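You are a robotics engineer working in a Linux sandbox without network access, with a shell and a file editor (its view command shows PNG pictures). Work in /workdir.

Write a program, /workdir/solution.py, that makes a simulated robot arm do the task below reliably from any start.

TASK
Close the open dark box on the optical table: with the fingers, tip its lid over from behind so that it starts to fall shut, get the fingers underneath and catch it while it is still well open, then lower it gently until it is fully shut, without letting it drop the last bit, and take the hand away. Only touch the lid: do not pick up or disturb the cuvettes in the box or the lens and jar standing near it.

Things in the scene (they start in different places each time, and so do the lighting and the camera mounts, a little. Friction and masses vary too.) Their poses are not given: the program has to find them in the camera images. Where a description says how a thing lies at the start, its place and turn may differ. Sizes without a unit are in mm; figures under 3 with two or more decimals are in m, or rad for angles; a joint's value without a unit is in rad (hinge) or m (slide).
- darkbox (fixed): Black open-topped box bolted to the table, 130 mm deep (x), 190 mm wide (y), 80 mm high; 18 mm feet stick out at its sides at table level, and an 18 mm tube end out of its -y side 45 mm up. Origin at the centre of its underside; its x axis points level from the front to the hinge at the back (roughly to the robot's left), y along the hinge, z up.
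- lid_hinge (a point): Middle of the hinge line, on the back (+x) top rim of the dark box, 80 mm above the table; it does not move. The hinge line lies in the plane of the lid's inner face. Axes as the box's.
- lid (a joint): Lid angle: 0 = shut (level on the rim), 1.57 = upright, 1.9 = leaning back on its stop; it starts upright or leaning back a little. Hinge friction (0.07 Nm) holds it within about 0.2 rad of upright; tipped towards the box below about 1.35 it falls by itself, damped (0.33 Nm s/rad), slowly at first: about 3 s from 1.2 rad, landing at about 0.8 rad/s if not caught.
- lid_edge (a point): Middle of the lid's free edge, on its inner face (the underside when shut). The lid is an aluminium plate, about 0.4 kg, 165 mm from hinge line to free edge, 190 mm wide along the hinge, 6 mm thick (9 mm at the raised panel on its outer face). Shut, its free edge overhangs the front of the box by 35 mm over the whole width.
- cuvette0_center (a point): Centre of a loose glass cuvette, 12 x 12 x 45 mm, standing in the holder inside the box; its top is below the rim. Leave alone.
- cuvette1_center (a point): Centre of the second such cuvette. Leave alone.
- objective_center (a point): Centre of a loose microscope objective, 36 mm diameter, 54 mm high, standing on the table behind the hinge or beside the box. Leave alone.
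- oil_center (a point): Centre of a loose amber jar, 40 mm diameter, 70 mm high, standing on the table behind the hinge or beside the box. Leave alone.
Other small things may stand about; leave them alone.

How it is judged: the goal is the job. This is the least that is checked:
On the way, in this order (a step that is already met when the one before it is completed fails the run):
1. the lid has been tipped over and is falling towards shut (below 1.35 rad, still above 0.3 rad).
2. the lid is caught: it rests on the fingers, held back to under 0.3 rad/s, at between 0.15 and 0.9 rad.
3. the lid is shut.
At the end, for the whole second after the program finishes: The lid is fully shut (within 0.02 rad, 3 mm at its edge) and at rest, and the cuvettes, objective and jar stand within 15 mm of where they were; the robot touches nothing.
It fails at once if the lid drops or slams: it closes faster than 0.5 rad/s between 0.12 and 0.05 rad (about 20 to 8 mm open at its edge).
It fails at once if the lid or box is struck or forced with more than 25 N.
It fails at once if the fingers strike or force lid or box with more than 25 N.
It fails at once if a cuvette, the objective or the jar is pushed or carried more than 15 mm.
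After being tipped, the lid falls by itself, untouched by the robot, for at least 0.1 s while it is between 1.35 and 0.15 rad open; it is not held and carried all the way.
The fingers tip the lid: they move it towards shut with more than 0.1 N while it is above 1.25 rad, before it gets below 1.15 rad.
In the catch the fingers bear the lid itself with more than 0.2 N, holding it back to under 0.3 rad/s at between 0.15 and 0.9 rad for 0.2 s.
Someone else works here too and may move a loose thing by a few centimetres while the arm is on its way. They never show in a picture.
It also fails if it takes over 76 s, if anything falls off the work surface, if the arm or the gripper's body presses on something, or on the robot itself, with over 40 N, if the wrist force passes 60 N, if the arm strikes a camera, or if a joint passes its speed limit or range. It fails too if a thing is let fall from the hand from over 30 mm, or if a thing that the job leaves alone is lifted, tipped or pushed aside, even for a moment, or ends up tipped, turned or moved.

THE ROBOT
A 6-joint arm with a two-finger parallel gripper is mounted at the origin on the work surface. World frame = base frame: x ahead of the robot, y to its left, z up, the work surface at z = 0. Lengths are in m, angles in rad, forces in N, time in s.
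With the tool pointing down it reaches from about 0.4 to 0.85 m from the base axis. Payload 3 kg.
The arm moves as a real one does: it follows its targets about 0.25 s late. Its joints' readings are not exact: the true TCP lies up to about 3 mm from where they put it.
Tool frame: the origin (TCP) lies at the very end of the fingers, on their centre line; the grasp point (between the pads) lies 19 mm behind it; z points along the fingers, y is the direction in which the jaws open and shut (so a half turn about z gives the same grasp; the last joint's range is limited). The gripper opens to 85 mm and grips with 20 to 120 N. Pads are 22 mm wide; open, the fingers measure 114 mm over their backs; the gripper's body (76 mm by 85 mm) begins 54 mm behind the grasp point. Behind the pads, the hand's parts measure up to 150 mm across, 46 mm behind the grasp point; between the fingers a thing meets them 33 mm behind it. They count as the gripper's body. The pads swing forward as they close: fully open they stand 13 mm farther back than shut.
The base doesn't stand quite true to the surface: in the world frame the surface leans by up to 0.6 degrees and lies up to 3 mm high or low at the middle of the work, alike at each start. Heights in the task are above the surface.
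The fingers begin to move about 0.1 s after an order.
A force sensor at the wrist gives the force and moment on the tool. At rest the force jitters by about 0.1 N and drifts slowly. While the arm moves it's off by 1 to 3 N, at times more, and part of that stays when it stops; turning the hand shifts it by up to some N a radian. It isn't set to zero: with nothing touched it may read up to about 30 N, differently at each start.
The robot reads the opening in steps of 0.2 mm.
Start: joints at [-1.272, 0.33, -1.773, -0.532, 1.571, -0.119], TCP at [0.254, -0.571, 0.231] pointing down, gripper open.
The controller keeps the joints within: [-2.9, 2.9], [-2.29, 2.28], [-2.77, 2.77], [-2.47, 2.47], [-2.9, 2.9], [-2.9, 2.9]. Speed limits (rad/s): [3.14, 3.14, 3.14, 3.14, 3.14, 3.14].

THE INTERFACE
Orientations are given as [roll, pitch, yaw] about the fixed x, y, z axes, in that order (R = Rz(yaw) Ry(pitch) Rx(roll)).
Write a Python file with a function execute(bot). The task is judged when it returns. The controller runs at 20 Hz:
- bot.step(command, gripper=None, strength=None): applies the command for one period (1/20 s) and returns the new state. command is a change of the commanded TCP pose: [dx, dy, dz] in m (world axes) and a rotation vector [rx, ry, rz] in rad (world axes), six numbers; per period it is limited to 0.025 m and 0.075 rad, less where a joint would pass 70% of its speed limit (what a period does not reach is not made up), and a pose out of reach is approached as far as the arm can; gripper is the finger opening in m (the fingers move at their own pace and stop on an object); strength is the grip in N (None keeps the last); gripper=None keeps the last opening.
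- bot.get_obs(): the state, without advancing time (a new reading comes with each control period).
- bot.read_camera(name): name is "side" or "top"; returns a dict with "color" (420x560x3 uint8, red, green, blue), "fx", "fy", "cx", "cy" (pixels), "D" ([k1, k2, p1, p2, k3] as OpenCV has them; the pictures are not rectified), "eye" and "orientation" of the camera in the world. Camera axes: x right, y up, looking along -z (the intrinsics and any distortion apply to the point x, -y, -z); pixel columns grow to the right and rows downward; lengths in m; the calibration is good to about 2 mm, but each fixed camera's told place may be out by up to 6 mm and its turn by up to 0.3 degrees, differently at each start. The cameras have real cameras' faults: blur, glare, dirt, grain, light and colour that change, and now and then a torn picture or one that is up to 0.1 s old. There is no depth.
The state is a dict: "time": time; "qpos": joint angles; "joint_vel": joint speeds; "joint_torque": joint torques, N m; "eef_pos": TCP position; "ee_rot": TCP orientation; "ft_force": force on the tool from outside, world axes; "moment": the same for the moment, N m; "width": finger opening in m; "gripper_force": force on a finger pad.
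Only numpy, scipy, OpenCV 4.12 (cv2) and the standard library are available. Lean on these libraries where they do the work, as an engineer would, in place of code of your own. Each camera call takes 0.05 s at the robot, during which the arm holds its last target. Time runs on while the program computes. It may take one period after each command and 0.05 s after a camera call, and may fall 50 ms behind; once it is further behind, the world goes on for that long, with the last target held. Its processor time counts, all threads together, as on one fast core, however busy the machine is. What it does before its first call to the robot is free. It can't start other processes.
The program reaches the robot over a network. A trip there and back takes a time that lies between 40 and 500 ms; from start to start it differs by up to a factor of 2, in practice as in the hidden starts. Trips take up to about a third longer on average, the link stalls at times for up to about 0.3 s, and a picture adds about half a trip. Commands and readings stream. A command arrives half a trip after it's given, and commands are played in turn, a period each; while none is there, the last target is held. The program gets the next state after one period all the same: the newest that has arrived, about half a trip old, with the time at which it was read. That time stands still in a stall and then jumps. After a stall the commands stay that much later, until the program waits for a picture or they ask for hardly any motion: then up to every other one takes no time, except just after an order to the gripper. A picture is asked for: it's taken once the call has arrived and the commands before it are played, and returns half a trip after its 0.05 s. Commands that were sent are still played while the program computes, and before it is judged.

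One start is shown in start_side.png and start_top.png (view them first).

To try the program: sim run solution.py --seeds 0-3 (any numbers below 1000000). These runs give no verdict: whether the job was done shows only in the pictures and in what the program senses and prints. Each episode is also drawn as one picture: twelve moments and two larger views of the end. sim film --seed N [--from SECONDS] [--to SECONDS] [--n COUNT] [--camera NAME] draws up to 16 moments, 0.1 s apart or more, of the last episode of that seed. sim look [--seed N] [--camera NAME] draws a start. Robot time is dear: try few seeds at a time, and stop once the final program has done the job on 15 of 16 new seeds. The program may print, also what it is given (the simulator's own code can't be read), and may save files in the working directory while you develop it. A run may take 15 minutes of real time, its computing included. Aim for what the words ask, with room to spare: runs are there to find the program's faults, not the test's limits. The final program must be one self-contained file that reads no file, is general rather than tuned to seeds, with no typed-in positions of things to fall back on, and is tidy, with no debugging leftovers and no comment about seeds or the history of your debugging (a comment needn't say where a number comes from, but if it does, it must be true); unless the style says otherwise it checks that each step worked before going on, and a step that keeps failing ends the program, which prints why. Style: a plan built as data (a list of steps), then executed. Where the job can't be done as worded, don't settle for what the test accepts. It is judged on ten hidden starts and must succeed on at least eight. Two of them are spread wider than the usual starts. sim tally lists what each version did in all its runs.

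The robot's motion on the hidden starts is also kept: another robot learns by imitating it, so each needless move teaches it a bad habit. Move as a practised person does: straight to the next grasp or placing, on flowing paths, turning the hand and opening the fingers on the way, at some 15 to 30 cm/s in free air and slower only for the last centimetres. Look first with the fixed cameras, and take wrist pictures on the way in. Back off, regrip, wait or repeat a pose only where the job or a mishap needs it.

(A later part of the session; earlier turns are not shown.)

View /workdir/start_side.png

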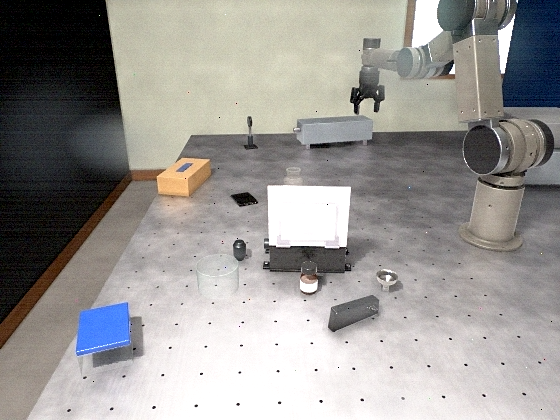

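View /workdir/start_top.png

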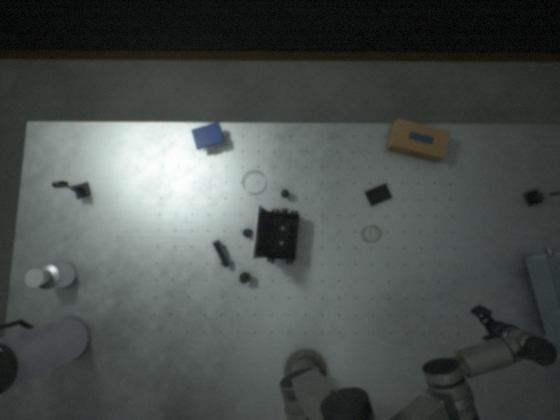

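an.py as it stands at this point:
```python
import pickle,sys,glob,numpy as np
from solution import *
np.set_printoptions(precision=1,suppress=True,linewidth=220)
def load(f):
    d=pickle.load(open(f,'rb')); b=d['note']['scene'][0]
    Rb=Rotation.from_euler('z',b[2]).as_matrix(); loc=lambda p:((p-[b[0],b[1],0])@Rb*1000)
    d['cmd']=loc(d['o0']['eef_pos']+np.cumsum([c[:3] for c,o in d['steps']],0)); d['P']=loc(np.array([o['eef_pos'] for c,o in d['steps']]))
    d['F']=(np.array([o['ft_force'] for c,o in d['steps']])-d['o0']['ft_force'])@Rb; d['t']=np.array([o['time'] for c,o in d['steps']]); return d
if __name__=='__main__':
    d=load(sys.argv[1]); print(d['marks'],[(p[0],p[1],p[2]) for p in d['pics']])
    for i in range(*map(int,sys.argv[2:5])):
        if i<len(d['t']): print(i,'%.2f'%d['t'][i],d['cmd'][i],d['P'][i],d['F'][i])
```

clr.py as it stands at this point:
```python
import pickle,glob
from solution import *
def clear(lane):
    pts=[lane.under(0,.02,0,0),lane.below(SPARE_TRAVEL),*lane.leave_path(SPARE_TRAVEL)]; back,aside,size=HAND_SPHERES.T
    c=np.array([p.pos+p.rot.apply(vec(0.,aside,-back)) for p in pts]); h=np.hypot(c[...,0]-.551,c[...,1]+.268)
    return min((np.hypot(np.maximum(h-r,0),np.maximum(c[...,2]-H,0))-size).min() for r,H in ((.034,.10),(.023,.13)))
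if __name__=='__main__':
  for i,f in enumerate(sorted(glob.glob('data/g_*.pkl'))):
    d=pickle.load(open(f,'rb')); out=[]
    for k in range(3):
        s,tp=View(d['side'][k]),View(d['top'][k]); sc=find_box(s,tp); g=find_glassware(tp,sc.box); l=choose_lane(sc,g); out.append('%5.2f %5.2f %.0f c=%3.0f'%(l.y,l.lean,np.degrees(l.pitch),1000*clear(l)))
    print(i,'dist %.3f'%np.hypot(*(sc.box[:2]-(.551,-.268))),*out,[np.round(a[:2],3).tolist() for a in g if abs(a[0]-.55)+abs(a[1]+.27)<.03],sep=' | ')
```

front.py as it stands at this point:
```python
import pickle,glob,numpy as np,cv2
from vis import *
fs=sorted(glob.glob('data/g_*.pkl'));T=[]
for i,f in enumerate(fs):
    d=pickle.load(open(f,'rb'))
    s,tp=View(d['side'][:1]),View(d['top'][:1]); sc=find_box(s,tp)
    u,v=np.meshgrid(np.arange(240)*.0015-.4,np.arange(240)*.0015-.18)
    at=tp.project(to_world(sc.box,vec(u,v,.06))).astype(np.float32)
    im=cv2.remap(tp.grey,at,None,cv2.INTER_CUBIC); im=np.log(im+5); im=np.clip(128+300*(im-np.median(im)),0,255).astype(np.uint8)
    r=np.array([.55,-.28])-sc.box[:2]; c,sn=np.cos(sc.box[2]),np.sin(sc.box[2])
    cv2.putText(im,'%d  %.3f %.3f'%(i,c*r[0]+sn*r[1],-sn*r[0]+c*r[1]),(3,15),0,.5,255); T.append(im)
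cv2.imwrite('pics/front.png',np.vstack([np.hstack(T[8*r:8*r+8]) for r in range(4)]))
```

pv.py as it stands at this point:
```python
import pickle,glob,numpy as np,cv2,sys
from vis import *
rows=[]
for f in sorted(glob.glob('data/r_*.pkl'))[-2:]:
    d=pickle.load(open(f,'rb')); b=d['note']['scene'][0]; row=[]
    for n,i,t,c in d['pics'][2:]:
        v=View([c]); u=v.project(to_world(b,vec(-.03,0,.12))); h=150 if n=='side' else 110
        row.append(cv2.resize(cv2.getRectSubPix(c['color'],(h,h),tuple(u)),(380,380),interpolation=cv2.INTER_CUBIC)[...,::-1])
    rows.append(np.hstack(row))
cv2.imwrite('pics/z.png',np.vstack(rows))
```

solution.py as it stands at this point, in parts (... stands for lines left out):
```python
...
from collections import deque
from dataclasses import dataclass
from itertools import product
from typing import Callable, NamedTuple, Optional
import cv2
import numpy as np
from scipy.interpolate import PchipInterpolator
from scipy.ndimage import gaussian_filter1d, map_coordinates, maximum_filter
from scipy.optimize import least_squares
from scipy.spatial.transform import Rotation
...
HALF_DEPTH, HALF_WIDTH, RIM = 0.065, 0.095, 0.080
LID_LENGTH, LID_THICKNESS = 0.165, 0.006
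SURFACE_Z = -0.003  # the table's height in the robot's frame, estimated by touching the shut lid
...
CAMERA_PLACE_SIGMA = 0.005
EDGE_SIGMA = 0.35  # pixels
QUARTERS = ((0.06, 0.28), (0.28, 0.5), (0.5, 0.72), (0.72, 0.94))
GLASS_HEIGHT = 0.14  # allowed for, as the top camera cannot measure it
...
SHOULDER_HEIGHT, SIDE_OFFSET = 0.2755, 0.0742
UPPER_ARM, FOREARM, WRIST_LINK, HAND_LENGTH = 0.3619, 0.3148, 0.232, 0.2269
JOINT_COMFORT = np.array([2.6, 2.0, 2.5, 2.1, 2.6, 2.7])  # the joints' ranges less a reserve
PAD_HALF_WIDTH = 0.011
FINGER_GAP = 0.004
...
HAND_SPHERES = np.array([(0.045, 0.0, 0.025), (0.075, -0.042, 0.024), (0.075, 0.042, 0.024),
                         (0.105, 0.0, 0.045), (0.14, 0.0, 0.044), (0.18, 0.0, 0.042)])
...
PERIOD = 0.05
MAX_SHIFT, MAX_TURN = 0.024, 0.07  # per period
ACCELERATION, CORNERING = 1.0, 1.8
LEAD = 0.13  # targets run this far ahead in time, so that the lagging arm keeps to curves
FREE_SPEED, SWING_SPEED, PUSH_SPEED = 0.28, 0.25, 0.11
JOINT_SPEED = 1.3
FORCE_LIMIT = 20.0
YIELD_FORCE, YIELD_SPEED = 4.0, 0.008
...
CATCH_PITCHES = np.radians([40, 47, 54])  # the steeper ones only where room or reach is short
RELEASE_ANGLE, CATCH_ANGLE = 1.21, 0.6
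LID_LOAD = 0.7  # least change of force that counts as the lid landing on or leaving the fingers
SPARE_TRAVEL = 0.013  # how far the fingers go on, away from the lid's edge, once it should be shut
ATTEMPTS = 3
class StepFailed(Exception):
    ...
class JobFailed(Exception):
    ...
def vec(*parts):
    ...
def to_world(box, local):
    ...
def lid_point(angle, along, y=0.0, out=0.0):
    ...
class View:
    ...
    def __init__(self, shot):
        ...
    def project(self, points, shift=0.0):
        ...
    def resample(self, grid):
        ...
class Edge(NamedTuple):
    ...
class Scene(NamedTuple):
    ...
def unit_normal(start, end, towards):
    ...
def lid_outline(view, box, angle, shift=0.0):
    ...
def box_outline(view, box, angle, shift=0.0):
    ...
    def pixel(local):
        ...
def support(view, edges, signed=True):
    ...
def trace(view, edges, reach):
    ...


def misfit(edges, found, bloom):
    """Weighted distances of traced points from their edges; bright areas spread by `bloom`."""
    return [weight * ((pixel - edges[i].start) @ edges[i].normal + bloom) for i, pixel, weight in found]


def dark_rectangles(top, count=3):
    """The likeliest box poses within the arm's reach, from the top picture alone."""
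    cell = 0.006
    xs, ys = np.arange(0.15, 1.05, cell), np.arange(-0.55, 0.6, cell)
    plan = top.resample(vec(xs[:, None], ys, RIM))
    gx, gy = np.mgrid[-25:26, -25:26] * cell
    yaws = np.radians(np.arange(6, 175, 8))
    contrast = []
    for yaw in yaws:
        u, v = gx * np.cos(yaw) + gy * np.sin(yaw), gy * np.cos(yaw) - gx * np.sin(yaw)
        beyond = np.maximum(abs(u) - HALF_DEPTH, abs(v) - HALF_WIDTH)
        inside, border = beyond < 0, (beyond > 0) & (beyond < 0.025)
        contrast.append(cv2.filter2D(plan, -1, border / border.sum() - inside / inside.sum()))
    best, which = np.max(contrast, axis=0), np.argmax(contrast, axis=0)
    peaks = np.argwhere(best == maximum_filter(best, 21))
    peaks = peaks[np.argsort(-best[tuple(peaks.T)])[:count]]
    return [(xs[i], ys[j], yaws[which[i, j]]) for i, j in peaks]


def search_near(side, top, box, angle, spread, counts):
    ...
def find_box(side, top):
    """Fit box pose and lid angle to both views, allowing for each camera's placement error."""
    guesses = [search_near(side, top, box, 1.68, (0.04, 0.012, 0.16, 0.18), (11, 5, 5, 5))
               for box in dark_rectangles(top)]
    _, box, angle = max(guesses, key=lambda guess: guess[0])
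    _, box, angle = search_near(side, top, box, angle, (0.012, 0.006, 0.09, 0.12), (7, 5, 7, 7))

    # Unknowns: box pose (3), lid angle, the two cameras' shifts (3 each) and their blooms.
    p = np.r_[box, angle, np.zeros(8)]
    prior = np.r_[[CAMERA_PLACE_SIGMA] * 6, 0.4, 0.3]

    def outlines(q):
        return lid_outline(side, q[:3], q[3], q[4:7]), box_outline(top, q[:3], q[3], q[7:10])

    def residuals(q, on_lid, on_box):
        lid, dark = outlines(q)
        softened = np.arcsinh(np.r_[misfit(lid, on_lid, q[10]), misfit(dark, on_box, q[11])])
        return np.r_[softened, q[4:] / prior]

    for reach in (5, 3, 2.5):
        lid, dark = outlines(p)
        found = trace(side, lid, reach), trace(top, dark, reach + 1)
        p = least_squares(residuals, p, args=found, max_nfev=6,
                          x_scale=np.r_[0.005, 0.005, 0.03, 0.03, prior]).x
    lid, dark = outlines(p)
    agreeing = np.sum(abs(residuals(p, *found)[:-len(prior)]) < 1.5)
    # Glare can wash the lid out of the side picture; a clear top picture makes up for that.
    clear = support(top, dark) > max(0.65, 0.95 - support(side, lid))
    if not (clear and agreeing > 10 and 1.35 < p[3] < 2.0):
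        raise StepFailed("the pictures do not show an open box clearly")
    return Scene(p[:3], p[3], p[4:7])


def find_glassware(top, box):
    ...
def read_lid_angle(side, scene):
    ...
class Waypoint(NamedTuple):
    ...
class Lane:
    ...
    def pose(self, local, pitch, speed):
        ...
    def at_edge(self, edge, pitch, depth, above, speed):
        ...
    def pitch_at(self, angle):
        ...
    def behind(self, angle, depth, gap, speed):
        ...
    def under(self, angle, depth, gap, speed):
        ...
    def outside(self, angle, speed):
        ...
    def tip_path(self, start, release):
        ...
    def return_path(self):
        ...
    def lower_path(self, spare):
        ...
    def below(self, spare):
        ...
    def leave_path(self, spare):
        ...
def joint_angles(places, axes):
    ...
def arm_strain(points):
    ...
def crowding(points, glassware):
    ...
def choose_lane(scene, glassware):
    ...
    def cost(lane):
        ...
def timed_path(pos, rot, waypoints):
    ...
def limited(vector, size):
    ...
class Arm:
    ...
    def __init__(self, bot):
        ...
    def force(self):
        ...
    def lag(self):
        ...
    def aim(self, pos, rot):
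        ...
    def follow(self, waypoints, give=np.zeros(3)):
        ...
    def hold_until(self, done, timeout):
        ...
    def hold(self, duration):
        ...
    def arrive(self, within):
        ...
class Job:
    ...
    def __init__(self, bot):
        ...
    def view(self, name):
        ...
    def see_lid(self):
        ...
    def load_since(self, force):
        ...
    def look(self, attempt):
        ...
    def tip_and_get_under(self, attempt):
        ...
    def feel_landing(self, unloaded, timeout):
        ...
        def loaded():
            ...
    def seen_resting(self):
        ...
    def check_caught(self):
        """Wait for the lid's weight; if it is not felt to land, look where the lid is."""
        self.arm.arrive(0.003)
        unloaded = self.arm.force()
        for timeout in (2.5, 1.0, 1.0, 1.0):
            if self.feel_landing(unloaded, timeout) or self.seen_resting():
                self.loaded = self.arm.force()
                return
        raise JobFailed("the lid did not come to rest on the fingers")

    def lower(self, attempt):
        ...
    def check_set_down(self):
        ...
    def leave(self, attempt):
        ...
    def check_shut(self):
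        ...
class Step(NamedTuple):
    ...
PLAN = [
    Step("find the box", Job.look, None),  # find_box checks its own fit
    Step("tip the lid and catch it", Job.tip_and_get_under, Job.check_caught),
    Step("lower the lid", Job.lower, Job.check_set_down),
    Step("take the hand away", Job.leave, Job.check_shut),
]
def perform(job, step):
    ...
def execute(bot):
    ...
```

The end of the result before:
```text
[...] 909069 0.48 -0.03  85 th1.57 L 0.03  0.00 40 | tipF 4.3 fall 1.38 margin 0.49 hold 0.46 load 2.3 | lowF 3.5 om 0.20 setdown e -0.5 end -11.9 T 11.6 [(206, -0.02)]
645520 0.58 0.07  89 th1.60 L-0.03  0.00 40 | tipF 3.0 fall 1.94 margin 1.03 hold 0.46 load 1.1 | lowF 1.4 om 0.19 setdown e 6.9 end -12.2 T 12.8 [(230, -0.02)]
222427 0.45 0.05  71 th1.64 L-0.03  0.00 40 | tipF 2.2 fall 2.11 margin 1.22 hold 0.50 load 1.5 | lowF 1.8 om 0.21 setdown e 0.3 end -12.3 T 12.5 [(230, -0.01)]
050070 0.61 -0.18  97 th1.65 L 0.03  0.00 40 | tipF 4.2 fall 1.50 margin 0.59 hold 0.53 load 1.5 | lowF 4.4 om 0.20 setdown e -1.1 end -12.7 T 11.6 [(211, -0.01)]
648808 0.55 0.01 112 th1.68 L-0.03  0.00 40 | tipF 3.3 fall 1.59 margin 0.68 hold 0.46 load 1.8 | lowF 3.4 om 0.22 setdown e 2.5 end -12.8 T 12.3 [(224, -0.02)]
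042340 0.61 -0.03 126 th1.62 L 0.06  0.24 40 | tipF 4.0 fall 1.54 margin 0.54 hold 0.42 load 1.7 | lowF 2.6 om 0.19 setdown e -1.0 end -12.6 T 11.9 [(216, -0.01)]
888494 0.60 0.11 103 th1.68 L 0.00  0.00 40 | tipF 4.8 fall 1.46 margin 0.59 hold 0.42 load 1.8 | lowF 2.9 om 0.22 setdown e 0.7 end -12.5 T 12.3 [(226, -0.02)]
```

```bash
cd /workdir; python3 - <<'E'
from an import *
import cv2
fs=sorted(glob.glob('data/r_*'))[-16:]; T=[]
for f in fs:
    d=load(f); S=[p[3] for p in d['pics'] if p[0]=='side']
    if len(d['pics'])>4 and '463195' in f: cv2.imwrite('pics/z.png',np.vstack([np.hstack([d['pics'][i][3]['color'] for i in r]) for r in ((0,1),(2,3))])[...,::-1])
    a,b=[cv2.GaussianBlur(cv2.cvtColor(c['color'],cv2.COLOR_RGB2GRAY).astype(np.float32),(0,0),.7)[130:360,150:430] for c in (S[-2] if len(S)==3 else S[0],S[-1])]
    b*=np.median(a)/np.median(b); k=140/np.median(a)
    T.append(cv2.resize(np.clip(np.dstack([b,b,a])*k,0,255).astype(np.uint8),None,fx=1.6,fy=1.6,interpolation=cv2.INTER_CUBIC))
cv2.imwrite('pics/diff.png',np.vstack([np.hstack(T[4*r:4*r+4]) for r in range(4)]))
E
```

View /workdir/pics/z.png

View /workdir/pics/diff.png

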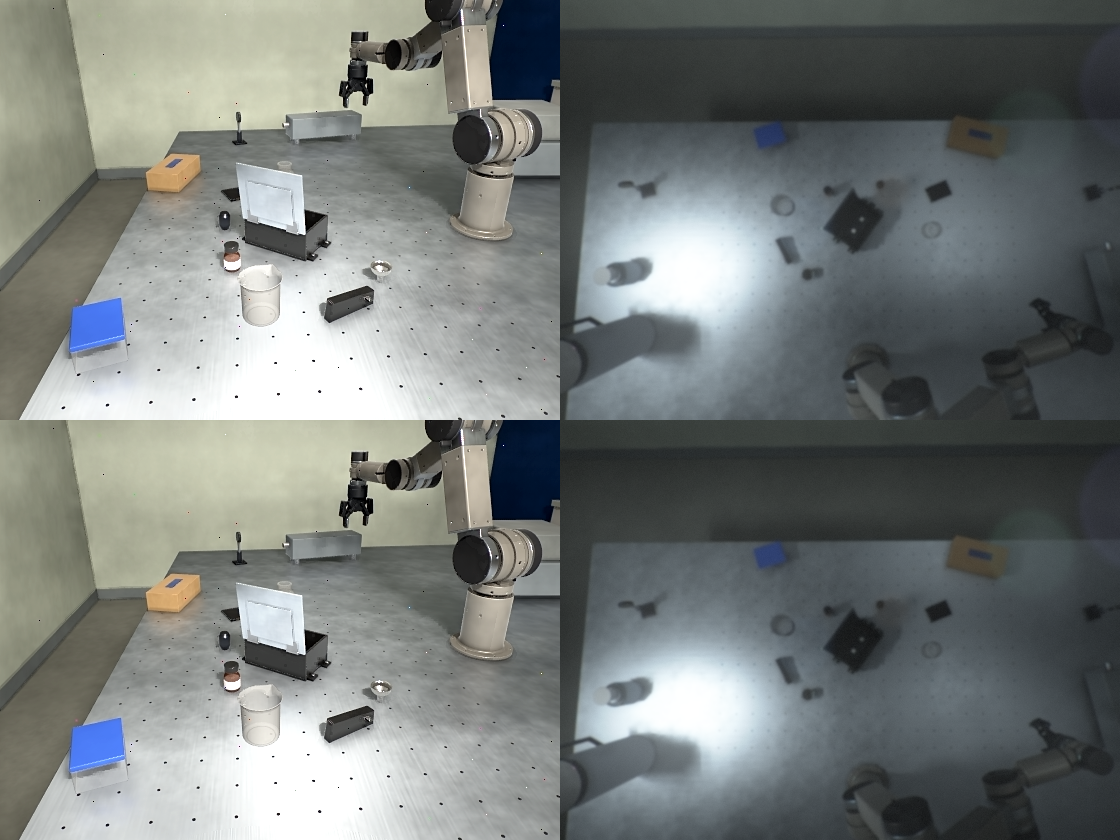

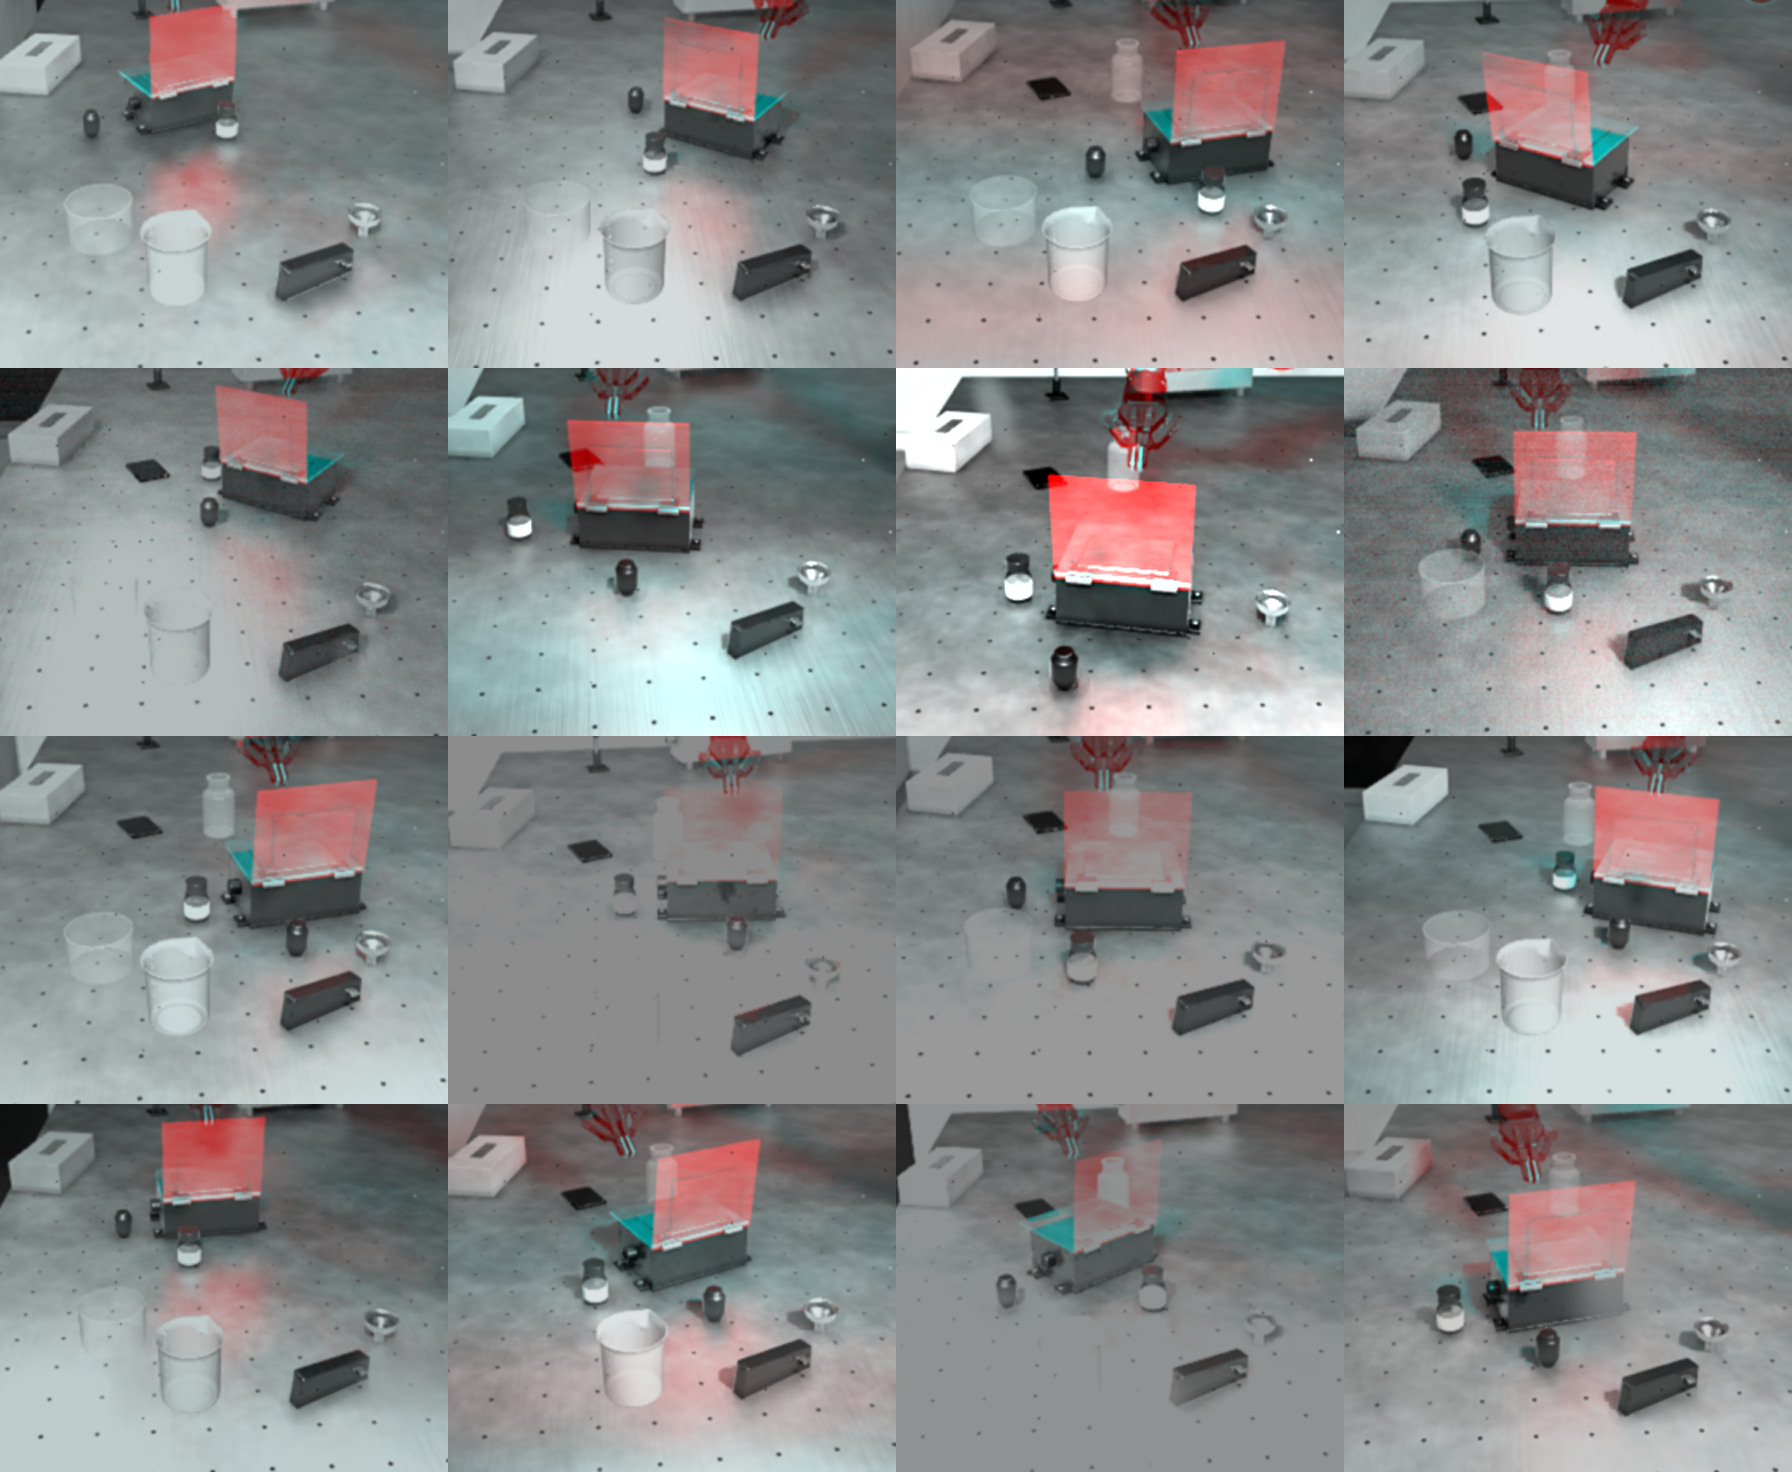

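```bash
cd /workdir; python3 - <<'E'
from an import *
np.set_printoptions(precision=3)
d=load(glob.glob('data/r_*463195.pkl')[0]); print(d['note']['scene'][:2])
for i in (0,2):
    side,top=View(d['pics'][i][3]),View(d['pics'][i+1][3])
    for b in dark_rectangles(top,5): print(np.array(b),search_near(side,top,b,1.68,(0.04, 0.012, 0.16, 0.18), (11, 5, 5, 5)))
    b,a,sh=d['note']['scene'][:3]; print(support(side,lid_outline(side,b,a,sh)),support(top,box_outline(top,b,a)),sh)
E
```

```text
(array([0.583, 0.039, 0.948]), np.float64(1.690726827529691))
[0.564 0.074 2.478] (np.float64(0.749135926637539), array([0.589, 0.054, 2.638]), np.float64(1.68))
[ 0.75  -0.262  2.199] (np.float64(0.38437913146781344), array([ 0.76 , -0.255,  2.119]), np.float64(1.68))
[1.002 0.386 0.105] (np.float64(0.5955669095752064), array([0.961, 0.394, 0.025]), np.float64(1.5))
[ 1.044 -0.166  0.384] (np.float64(0.3773903307877069), array([ 1.056, -0.174,  0.304]), np.float64(1.5899999999999999))
[ 1.014 -0.43   3.037] (np.float64(0.5745451455626254), array([ 1.045, -0.439,  3.037]), np.float64(1.68))
0.9606916110937482 0.9206411501239948 [ 0.002  0.001 -0.001]
[0.612 0.074 0.942] (np.float64(1.862014059742401), array([0.584, 0.045, 0.942]), np.float64(1.68))
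[ 0.744 -0.268  2.199] (np.float64(0.3989685651529682), array([ 0.749, -0.254,  2.119]), np.float64(1.68))
[0.45  0.284 1.92 ] (np.float64(0.5377537984688197), array([0.469, 0.248, 2.08 ]), np.float64(1.5))
[ 0.924 -0.424  3.037] (np.float64(0.6108477957484181), array([ 0.923, -0.43 ,  2.957]), np.float64(1.8599999999999999))
[1.002 0.386 0.105] (np.float64(0.5214635680632228), array([0.961, 0.394, 0.025]), np.float64(1.5))
0.9608844659723076 0.9257572205731609 [ 0.002  0.001 -0.001]
```

```bash
cd /workdir; cp solution.py old_solution.py; python3 - <<'E'
s=open('solution.py').read()
def rep(a,b):
    global s
    assert s.count(a)==1,a
    s=s.replace(a,b)
rep('''def dark_rectangles(top, count=3):
    """The likeliest box poses within the arm's reach, from the top picture alone."""''','''def dark_rectangles(top):
    """Rough box poses within the arm's reach, from the top picture alone.

    Box and leaning lid together can look square, so each dark patch gives a pose for each
    yaw that fits it better than the yaws near by.
    """''')
rep("""    best, which = np.max(contrast, axis=0), np.argmax(contrast, axis=0)
    peaks = np.argwhere(best == maximum_filter(best, 21))
    peaks = peaks[np.argsort(-best[tuple(peaks.T)])[:count]]
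    return [(xs[i], ys[j], yaws[which[i, j]]) for i, j in peaks]
""","""    contrast = np.array(contrast)
    peaks = np.argwhere(contrast == maximum_filter(contrast, (5, 15, 15)))
    peaks = peaks[np.argsort(-contrast[tuple(peaks.T)])[:6]]
    return [(xs[i], ys[j], yaws[k]) for k, i, j in peaks]
""")
rep("""    guesses = [search_near(side, top, box, 1.68, (0.04, 0.012, 0.16, 0.18), (11, 5, 5, 5))
               for box in dark_rectangles(top)]
""","""    # The lid's dark inner face draws the rough poses backwards, so the search starts ahead of them.
    starts = [(*to_world(box, (-0.016, 0, 0))[:2], box[2]) for box in dark_rectangles(top)]
    guesses = [search_near(side, top, box, 1.68, (0.056, 0.012, 0.16, 0.18), (15, 5, 5, 5)) for box in starts]
""")
rep("1.21, 0.6","1.225, 0.6")
rep("for timeout in (2.5, 1.0","for timeout in (3.0, 1.0")
open('solution.py','w').write(s)
E
cat > regress.py <<'E'
import pickle,glob,time,numpy as np
import solution as N, old_solution as O
rng=np.random.default_rng(0); cases=[]
for f in sorted(glob.glob('data/g_*.pkl')):
    d=pickle.load(open(f,'rb')); cases.append((d['side'][0],d['top'][0]))
for f in sorted(glob.glob('data/r_*.pkl'))[-16:]:
    d=pickle.load(open(f,'rb')); cases.append((d['pics'][0][3],d['pics'][1][3]))
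def mod(c,g,n):
    c=dict(c); c['color']=np.clip(c['color']*g+rng.normal(0,n,c['color'].shape[:2])[...,None],0,255).astype(np.uint8); c['eye']=c['eye']+rng.uniform(-.003,.003,3); return c
res={N:[],O:[]};T=[]
for i,(a,b) in enumerate(cases):
    s0=N.find_box(N.View(a),N.View(b))
    for k in range(5):
        x,y=mod(a,rng.uniform(.5,1.5),3),mod(b,rng.uniform(.6,1.4),2)
        for M in (N,O):
            t=time.process_time()
            try:
                s=M.find_box(M.View(x),M.View(y)); e=np.r_[s.box-s0.box,s.angle-s0.angle]
                if (abs(e)>[.006,.006,.03,.05]).any(): res[M].append((i,e.round(3)))
            except M.StepFailed: res[M].append((i,'rej'))
            if M is N:T.append(time.process_time()-t)
print('new',res[N],'\nold',res[O],len(T),np.mean(T))
E
OMP_NUM_THREADS=1 python3 regress.py
```

```text
new [] 
old [(35, 'rej'), (35, 'rej'), (35, 'rej')] 240 0.2800370332125
```

```bash
cd /workdir; md5sum solution.py; cat solution.py wrap.py > dev.py; sim run dev.py --seeds 2000-2015 | grep -v -e pkl -e drawn -e printed: -e '^    \[' | sed 's/peaks (.*): //' | tr '\n' ' ' | sed 's/seed/\nseed/g'; echo; python3 summ.py 16; python3 - <<'E'
from an import *
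import cv2
from clr import clear
fs=sorted(glob.glob('data/r_*'))[-16:]; T=[]
for f in fs:
    d=load(f); S=[p[3] for p in d['pics'] if p[0]=='side']; b_,th,sh,y,lean,pitch=d['note']['scene']
    print('bottle dist %.3f clearance %.0f'%(np.hypot(*(b_[:2]-(.551,-.268))),1000*clear(Lane(b_,y,lean,pitch))))
    a,b=[cv2.GaussianBlur(cv2.cvtColor(c['color'],cv2.COLOR_RGB2GRAY).astype(np.float32),(0,0),.7)[130:360,150:430] for c in (S[0],S[-1])]
    b*=np.median(a)/np.median(b); k=140/np.median(a)
    T.append(cv2.resize(np.clip(np.dstack([b,b,a])*k,0,255).astype(np.uint8),None,fx=1.6,fy=1.6,interpolation=cv2.INTER_CUBIC))
cv2.imwrite('pics/diff.png',np.vstack([np.hstack(T[4*r:4*r+4]) for r in range(4)]))
E
```

View /workdir/pics/diff.png

```text
48ded9287f4aa9bfb5e735bfde21c959  solution.py

seed 2000: ran (14.03 s, 0.33 s of it while the program computed)   {'wrist_N': 4.28, 'joint_speed': 0.25}     The lid is shut. 
seed 2001: ran (14.09 s, 0.33 s of it while the program computed)   {'wrist_N': 3.47, 'joint_speed': 0.42}     The lid is shut. 
seed 2002: ran (14.02 s, 0.34 s of it while the program computed)   {'wrist_N': 3.21, 'joint_speed': 0.24}     The lid is shut. 
seed 2003: ran (14.32 s, 0.35 s of it while the program computed)   {'wrist_N': 3.78, 'joint_speed': 0.27}     The lid is shut. 
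seed 2004: ran (13.4 s, 0.35 s of it while the program computed)   {'wrist_N': 3.56, 'joint_speed': 0.28}     The lid is shut. 
seed 2005: ran (13.84 s, 0.29 s of it while the program computed)   {'wrist_N': 3.82, 'joint_speed': 0.38}     The lid is shut. 
seed 2006: ran (14.08 s, 0.43 s of it while the program computed)   {'wrist_N': 2.83, 'joint_speed': 0.38}     The lid is shut. 
seed 2007: ran (14.25 s, 0.53 s of it while the program computed)   {'wrist_N': 2.59, 'joint_speed': 0.4}     The lid is shut. 
seed 2008: ran (14.17 s, 0.31 s of it while the program computed)   {'wrist_N': 2.74, 'joint_speed': 0.32}     The lid is shut. 
seed 2009: ran (14.02 s, 0.34 s of it while the program computed)   {'wrist_N': 3.55, 'joint_speed': 0.29}     The lid is shut. 
seed 2010: ran (13.92 s, 0.33 s of it while the program computed)   {'wrist_N': 2.31, 'joint_speed': 0.27}     The lid is shut. 
seed 2011: ran (13.62 s, 0.33 s of it while the program computed)   {'wrist_N': 2.41, 'joint_speed': 0.37}     The lid is shut. 
seed 2012: ran (13.42 s, 0.31 s of it while the program computed)   {'wrist_N': 3.72, 'joint_speed': 0.29}     The lid is shut. 
seed 2013: ran (13.91 s, 0.31 s of it while the program computed)   {'wrist_N': 3.91, 'joint_speed': 0.28}     The lid is shut. 
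seed 2014: ran (13.02 s, 0.32 s of it while the program computed)   {'wrist_N': 4.69, 'joint_speed': 0.27}     The lid is shut. 
seed 2015: ran (13.03 s, 0.33 s of it while the program computed)   {'wrist_N': 3.85, 'joint_speed': 0.33}     The lid is shut. 16 run 
696468 0.62 -0.13 108 th1.63 L 0.00  0.24 40 | tipF 3.4 fall 2.35 margin 1.40 hold 0.48 load 1.9 | lowF 2.0 om 0.19 setdown e -2.1 end -11.8 T 12.4 [(229, -0.01)]
841348 0.65 0.08  96 th1.67 L 0.00  0.00 40 | tipF 4.4 fall 1.62 margin 0.70 hold 0.45 load 1.9 | lowF 3.0 om 0.18 setdown e 1.4 end -12.5 T 12.6 [(229, 0.0)]
644301 0.70 0.03  86 th1.56 L 0.00  0.00 40 | tipF 2.8 fall 1.90 margin 1.01 hold 0.54 load 1.0 | lowF 1.6 om 0.20 setdown e 1.0 end -12.5 T 12.6 [(229, -0.02)]
366069 0.56 0.19  98 th1.69 L 0.00  0.00 40 | tipF 2.8 fall 1.33 margin 0.38 hold 0.53 load 1.9 | lowF 3.8 om 0.20 setdown e 1.3 end -13.0 T 12.9 [(233, 0.0)]
762603 0.47 -0.02  96 th1.62 L 0.06  0.00 40 | tipF 4.8 fall 1.73 margin 0.83 hold 0.52 load 1.6 | lowF 1.8 om 0.21 setdown e 2.4 end -11.9 T 11.9 [(216, -0.01)]
001140 0.71 0.05 109 th1.58 L 0.06  0.00 40 | tipF 5.1 fall 1.60 margin 0.55 hold 0.43 load 1.4 | lowF 2.0 om 0.19 setdown e 9.0 end -12.9 T 12.6 [(224, 0.0)]
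003069 0.55 0.04 121 th1.58 L 0.00  0.00 40 | tipF 2.8 fall 2.06 margin 1.15 hold 0.49 load 1.9 | lowF 4.3 om 0.22 setdown e 0.8 end -12.8 T 12.4 [(227, -0.01)]
496986 0.68 0.01 110 th1.58 L 0.06  0.00 40 | tipF 2.4 fall 2.05 margin 1.15 hold 0.49 load 1.6 | lowF 3.1 om 0.22 setdown e 1.1 end -12.9 T 12.8 [(228, -0.01)]
144905 0.57 0.11  77 th1.68 L 0.00  0.00 40 | tipF 2.4 fall 1.79 margin 0.79 hold 0.50 load 1.2 | lowF 1.9 om 0.20 setdown e 4.1 end -12.5 T 12.7 [(228, -0.01)]
360145 0.54 0.06 106 th1.62 L 0.00  0.00 40 | tipF 4.2 fall 1.96 margin 1.07 hold 0.49 load 1.7 | lowF 3.7 om 0.21 setdown e 2.7 end -12.8 T 12.6 [(232, -0.02)]
224364 0.61 0.08  82 th1.59 L 0.00  0.00 40 | tipF 2.5 fall 1.88 margin 0.92 hold 0.53 load 1.5 | lowF 2.0 om 0.20 setdown e 1.3 end -12.9 T 12.5 [(230, -0.02)]
988528 0.58 -0.15  54 th1.58 L 0.00  0.00 40 | tipF 1.9 fall 1.88 margin 0.88 hold 0.53 load 1.4 | lowF 1.8 om 0.20 setdown e 1.7 end -12.3 T 12.2 [(217, -0.02)]
822532 0.54 -0.09  88 th1.59 L 0.00  0.00 40 | tipF 3.6 fall 1.55 margin 0.60 hold 0.48 load 1.8 | lowF 3.8 om 0.21 setdown e 1.8 end -12.8 T 12.0 [(217, -0.02)]
922712 0.50 0.00  96 th1.63 L 0.06  0.00 40 | tipF 7.5 fall 1.35 margin 0.46 hold 0.45 load 2.4 | lowF 2.9 om 0.20 setdown e 3.9 end -12.0 T 11.6 [(208, 0.0)]
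368446 0.55 -0.14  95 th1.63 L 0.00  0.00 40 | tipF 4.5 fall 1.85 margin 0.90 hold 0.46 load 2.0 | lowF 3.8 om 0.22 setdown e 0.1 end -12.8 T 11.6 [(212, -0.02)]
415985 0.49 -0.10  90 th1.67 L 0.00  0.00 40 | tipF 4.0 fall 2.30 margin 1.41 hold 0.44 load 1.6 | lowF 2.8 om 0.21 setdown e 2.0 end -12.3 T 12.5 [(229, 0.01)]
bottle dist 0.157 clearance 5
bottle dist 0.366 clearance 104
bottle dist 0.330 clearance 84
bottle dist 0.462 clearance 151
bottle dist 0.258 clearance 41
bottle dist 0.355 clearance 109
bottle dist 0.303 clearance 79
bottle dist 0.305 clearance 61
bottle dist 0.375 clearance 73
bottle dist 0.325 clearance 45
bottle dist 0.351 clearance 42
bottle dist 0.123 clearance -20
bottle dist 0.177 clearance -45
bottle dist 0.277 clearance 35
bottle dist 0.125 clearance -25
bottle dist 0.178 clearance -24
```

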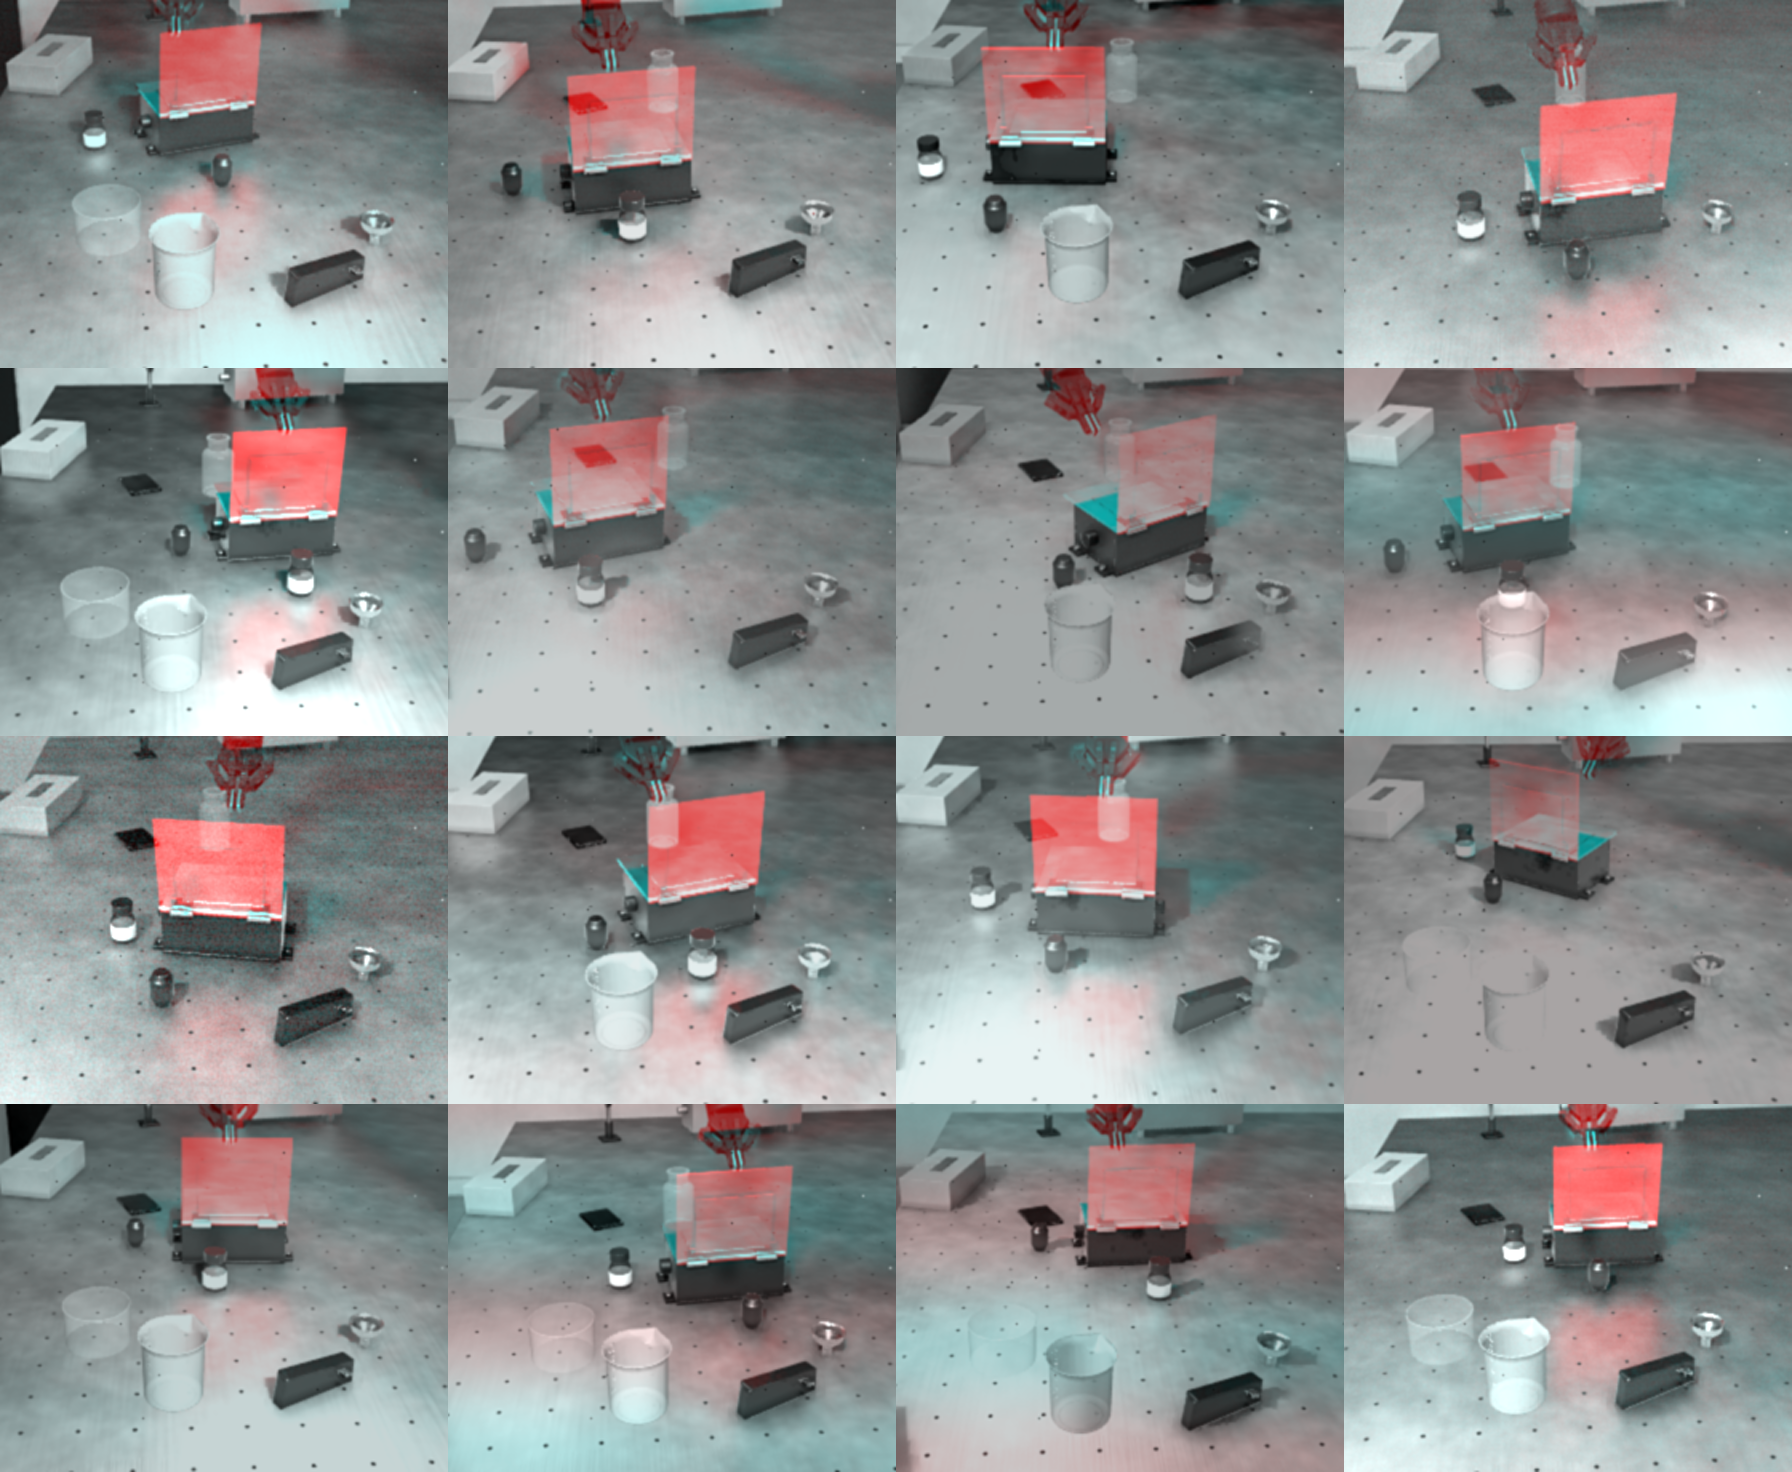

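```bash
cd /workdir; python3 - <<'E'
from an import *
d=load(glob.glob('data/r_*001140.pkl')[0]); m=dict(d['marks']); P,F=d['P'],d['F']; a,c=m['tip the lid and catch it'],m['lower the lid']; print(d['note']['scene'])
for i in range(a-2,c+3,2): print(d['t'][i],P[i],F[i]-F[c],'e %.1f'%((P[i]-[-100,0,77])@[np.sin(.698),0,np.cos(.698)]+11))
E
sim run solution.py --seeds 1000; sim tally | tail -20
```

```text
(array([0.7, 0. , 1.9]), np.float64(1.5794875593773197), array([ 0.,  0., -0.]), np.float64(0.06), np.float64(0.0), np.float64(0.6981317007977318))
7.6333 [-61.   60.1 147.3] [-0.8  0.  -1.2] e 90.0
7.7417 [-61.   60.1 147.3] [-0.9 -0.1 -1. ] e 90.0
7.8167 [-61.   60.1 147.3] [-1.   0.  -0.9] e 90.0
7.9167 [-61.   60.1 147.3] [-1.1 -0.  -0.7] e 90.0
8.0333 [-61.1  60.1 147.3] [-0.2  0.9 -1.6] e 89.9
8.1167 [-61.3  59.8 147.5] [ 0.2  1.1 -1.8] e 89.8
8.1917 [-61.6  59.5 145.4] [-1.1 -0.1  0.4] e 88.1
8.3333 [-62.7  58.8 137.7] [ 0.   0.6 -0.3] e 81.4
8.4083 [-65.4  58.7 134. ] [-0.1  0.  -0.5] e 76.9
8.525 [-69.9  59.2 128.2] [ 0.1  0.2 -0.4] e 69.6
8.6167 [-72.9  59.6 123.9] [ 0.3  0.3 -0.6] e 64.3
8.7333 [-76.1  59.8 118.4] [ 0.  -0.2 -0.6] e 58.1
8.8333 [-78.3  59.9 113.6] [ 0.1 -0.1 -1.2] e 53.0
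8.9167 [-79.9  60.  109.7] [ 0.2 -0.6 -0.8] e 49.0
9.0083 [-81.4  60.  105.4] [ 0.1  0.2 -0.6] e 44.7
9.1167 [-83.1  60.1 100.7] [ 0.2 -0.1 -1.2] e 40.0
9.225 [-84.6  60.1  96.3] [ 0.2 -0.1 -0.6] e 35.7
9.2833 [-85.4  60.1  94. ] [ 0.4  0.  -0.9] e 33.4
9.3417 [-86.1  60.1  91.7] [ 0.3 -0.4 -1. ] e 31.2
9.5333 [-87.9  60.1  84.8] [ 0.5  0.3 -1.4] e 24.8
9.6333 [-88.6  60.   82.1] [ 0.4  0.3 -1.5] e 22.2
9.7083 [-89.   60.   80.4] [ 0.3  0.4 -1.4] e 20.7
9.8083 [-89.6  59.9  78. ] [ 0.7  0.8 -1.1] e 18.4
9.9167 [-90.3  59.7  75.1] [ 0.4  0.3 -1.1] e 15.8
10.0333 [-91.1  59.4  71.9] [ 0.1  0.6 -1.2] e 12.8
10.125 [-91.7  59.2  69.3] [ 0.1  0.8 -1.2] e 10.4
10.225 [-92.4  58.8  66.6] [ 0.8  0.7 -1. ] e 7.9
10.325 [-93.   58.5  63.8] [ 0.2 -0.4 -0.7] e 5.4
10.4333 [-92.9  59.   59.8] [ 0.5  0.3 -0.1] e 2.4
10.5167 [-93.   59.3  57. ] [ 0.4  0.2 -0.2] e 0.2
10.5833 [-93.2  59.5  55.2] [ 0.3 -0.1  0.2] e -1.3
10.7083 [-93.7  60.   51.7] [0.4 0.1 0.1] e -4.3
10.825 [-94.1  60.6  48.4] [0.2 0.1 0.1] e -7.1
10.9167 [-94.3  61.2  45.7] [ 0.3 -0.1  0.5] e -9.3
11.0333 [-94.6  62.   42.6] [0.2 0.4 0.1] e -11.9
11.125 [-95.3  61.6  41.9] [ 0.3  0.2 -0.1] e -12.9
11.225 [-96.   60.9  42.4] [0. 0. 0.] e -13.0
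11.3333 [-96.3  60.5  42.8] [0.5 0.2 0.1] e -12.9
seed 1000: ran (13.75 s, 0.29 s of it while the program computed)
  peaks (forces smoothed over 0.04 s; joint_speed as a share of its limit): {'wrist_N': 2.57, 'joint_speed': 0.4}
  printed:
    The lid is shut.
seed 1000 drawn, picture: /workdir/pics/film_91_1000.png
1 run
versions 1-1: 4 runs
version 2, grab.py: 28 runs, on seeds 4-31; peak wrist force 0 N, highest fall 0 mm, largest shift of a thing to be left alone 0 mm
version 3, dev.py: 2 runs, on seeds 0-1; peak wrist force 11 N, highest fall 0 mm, largest shift of a thing to be left alone 0 mm
version 4, dev.py: 4 runs, on seeds 17,23,28-29; peak wrist force 38 N, highest fall 0 mm, largest shift of a thing to be left alone 0 mm
version 5, dev.py: 8 runs, on seeds 0-1,5-6,18,22,26,31; peak wrist force 20 N, highest fall 0 mm, largest shift of a thing to be left alone 0 mm
version 6, dev.py: 5 runs, on seeds 0,17-18,23,28; peak wrist force 8 N, highest fall 0 mm, largest shift of a thing to be left alone 0 mm
version 7, dev.py: 3 runs, on seeds 17-18,23; peak wrist force 8 N, highest fall 0 mm, largest shift of a thing to be left alone 0 mm
version 8, dev_retry.py: 1 runs, on seeds 26; peak wrist force 3 N, highest fall 0 mm, largest shift of a thing to be left alone 0 mm
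version 9, dev_blind.py: 1 runs, on seeds 21; peak wrist force 2 N, highest fall 0 mm, largest shift of a thing to be left alone 0 mm
version 10, dev.py: 2 runs, on seeds 18,23; peak wrist force 5 N, highest fall 0 mm, largest shift of a thing to be left alone 0 mm
version 11, dev.py: 16 runs, on seeds 1000-1015; peak wrist force 5 N, highest fall 0 mm, largest shift of a thing to be left alone 0 mm
version 12, dev.py: 16 runs, on seeds 2000-2015; peak wrist force 5 N, highest fall 0 mm, largest shift of a thing to be left alone 0 mm
version 13, solution.py as it stands: 1 runs, on seeds 1000; peak wrist force 3 N, highest fall 0 mm, largest shift of a thing to be left alone 0 mm
```

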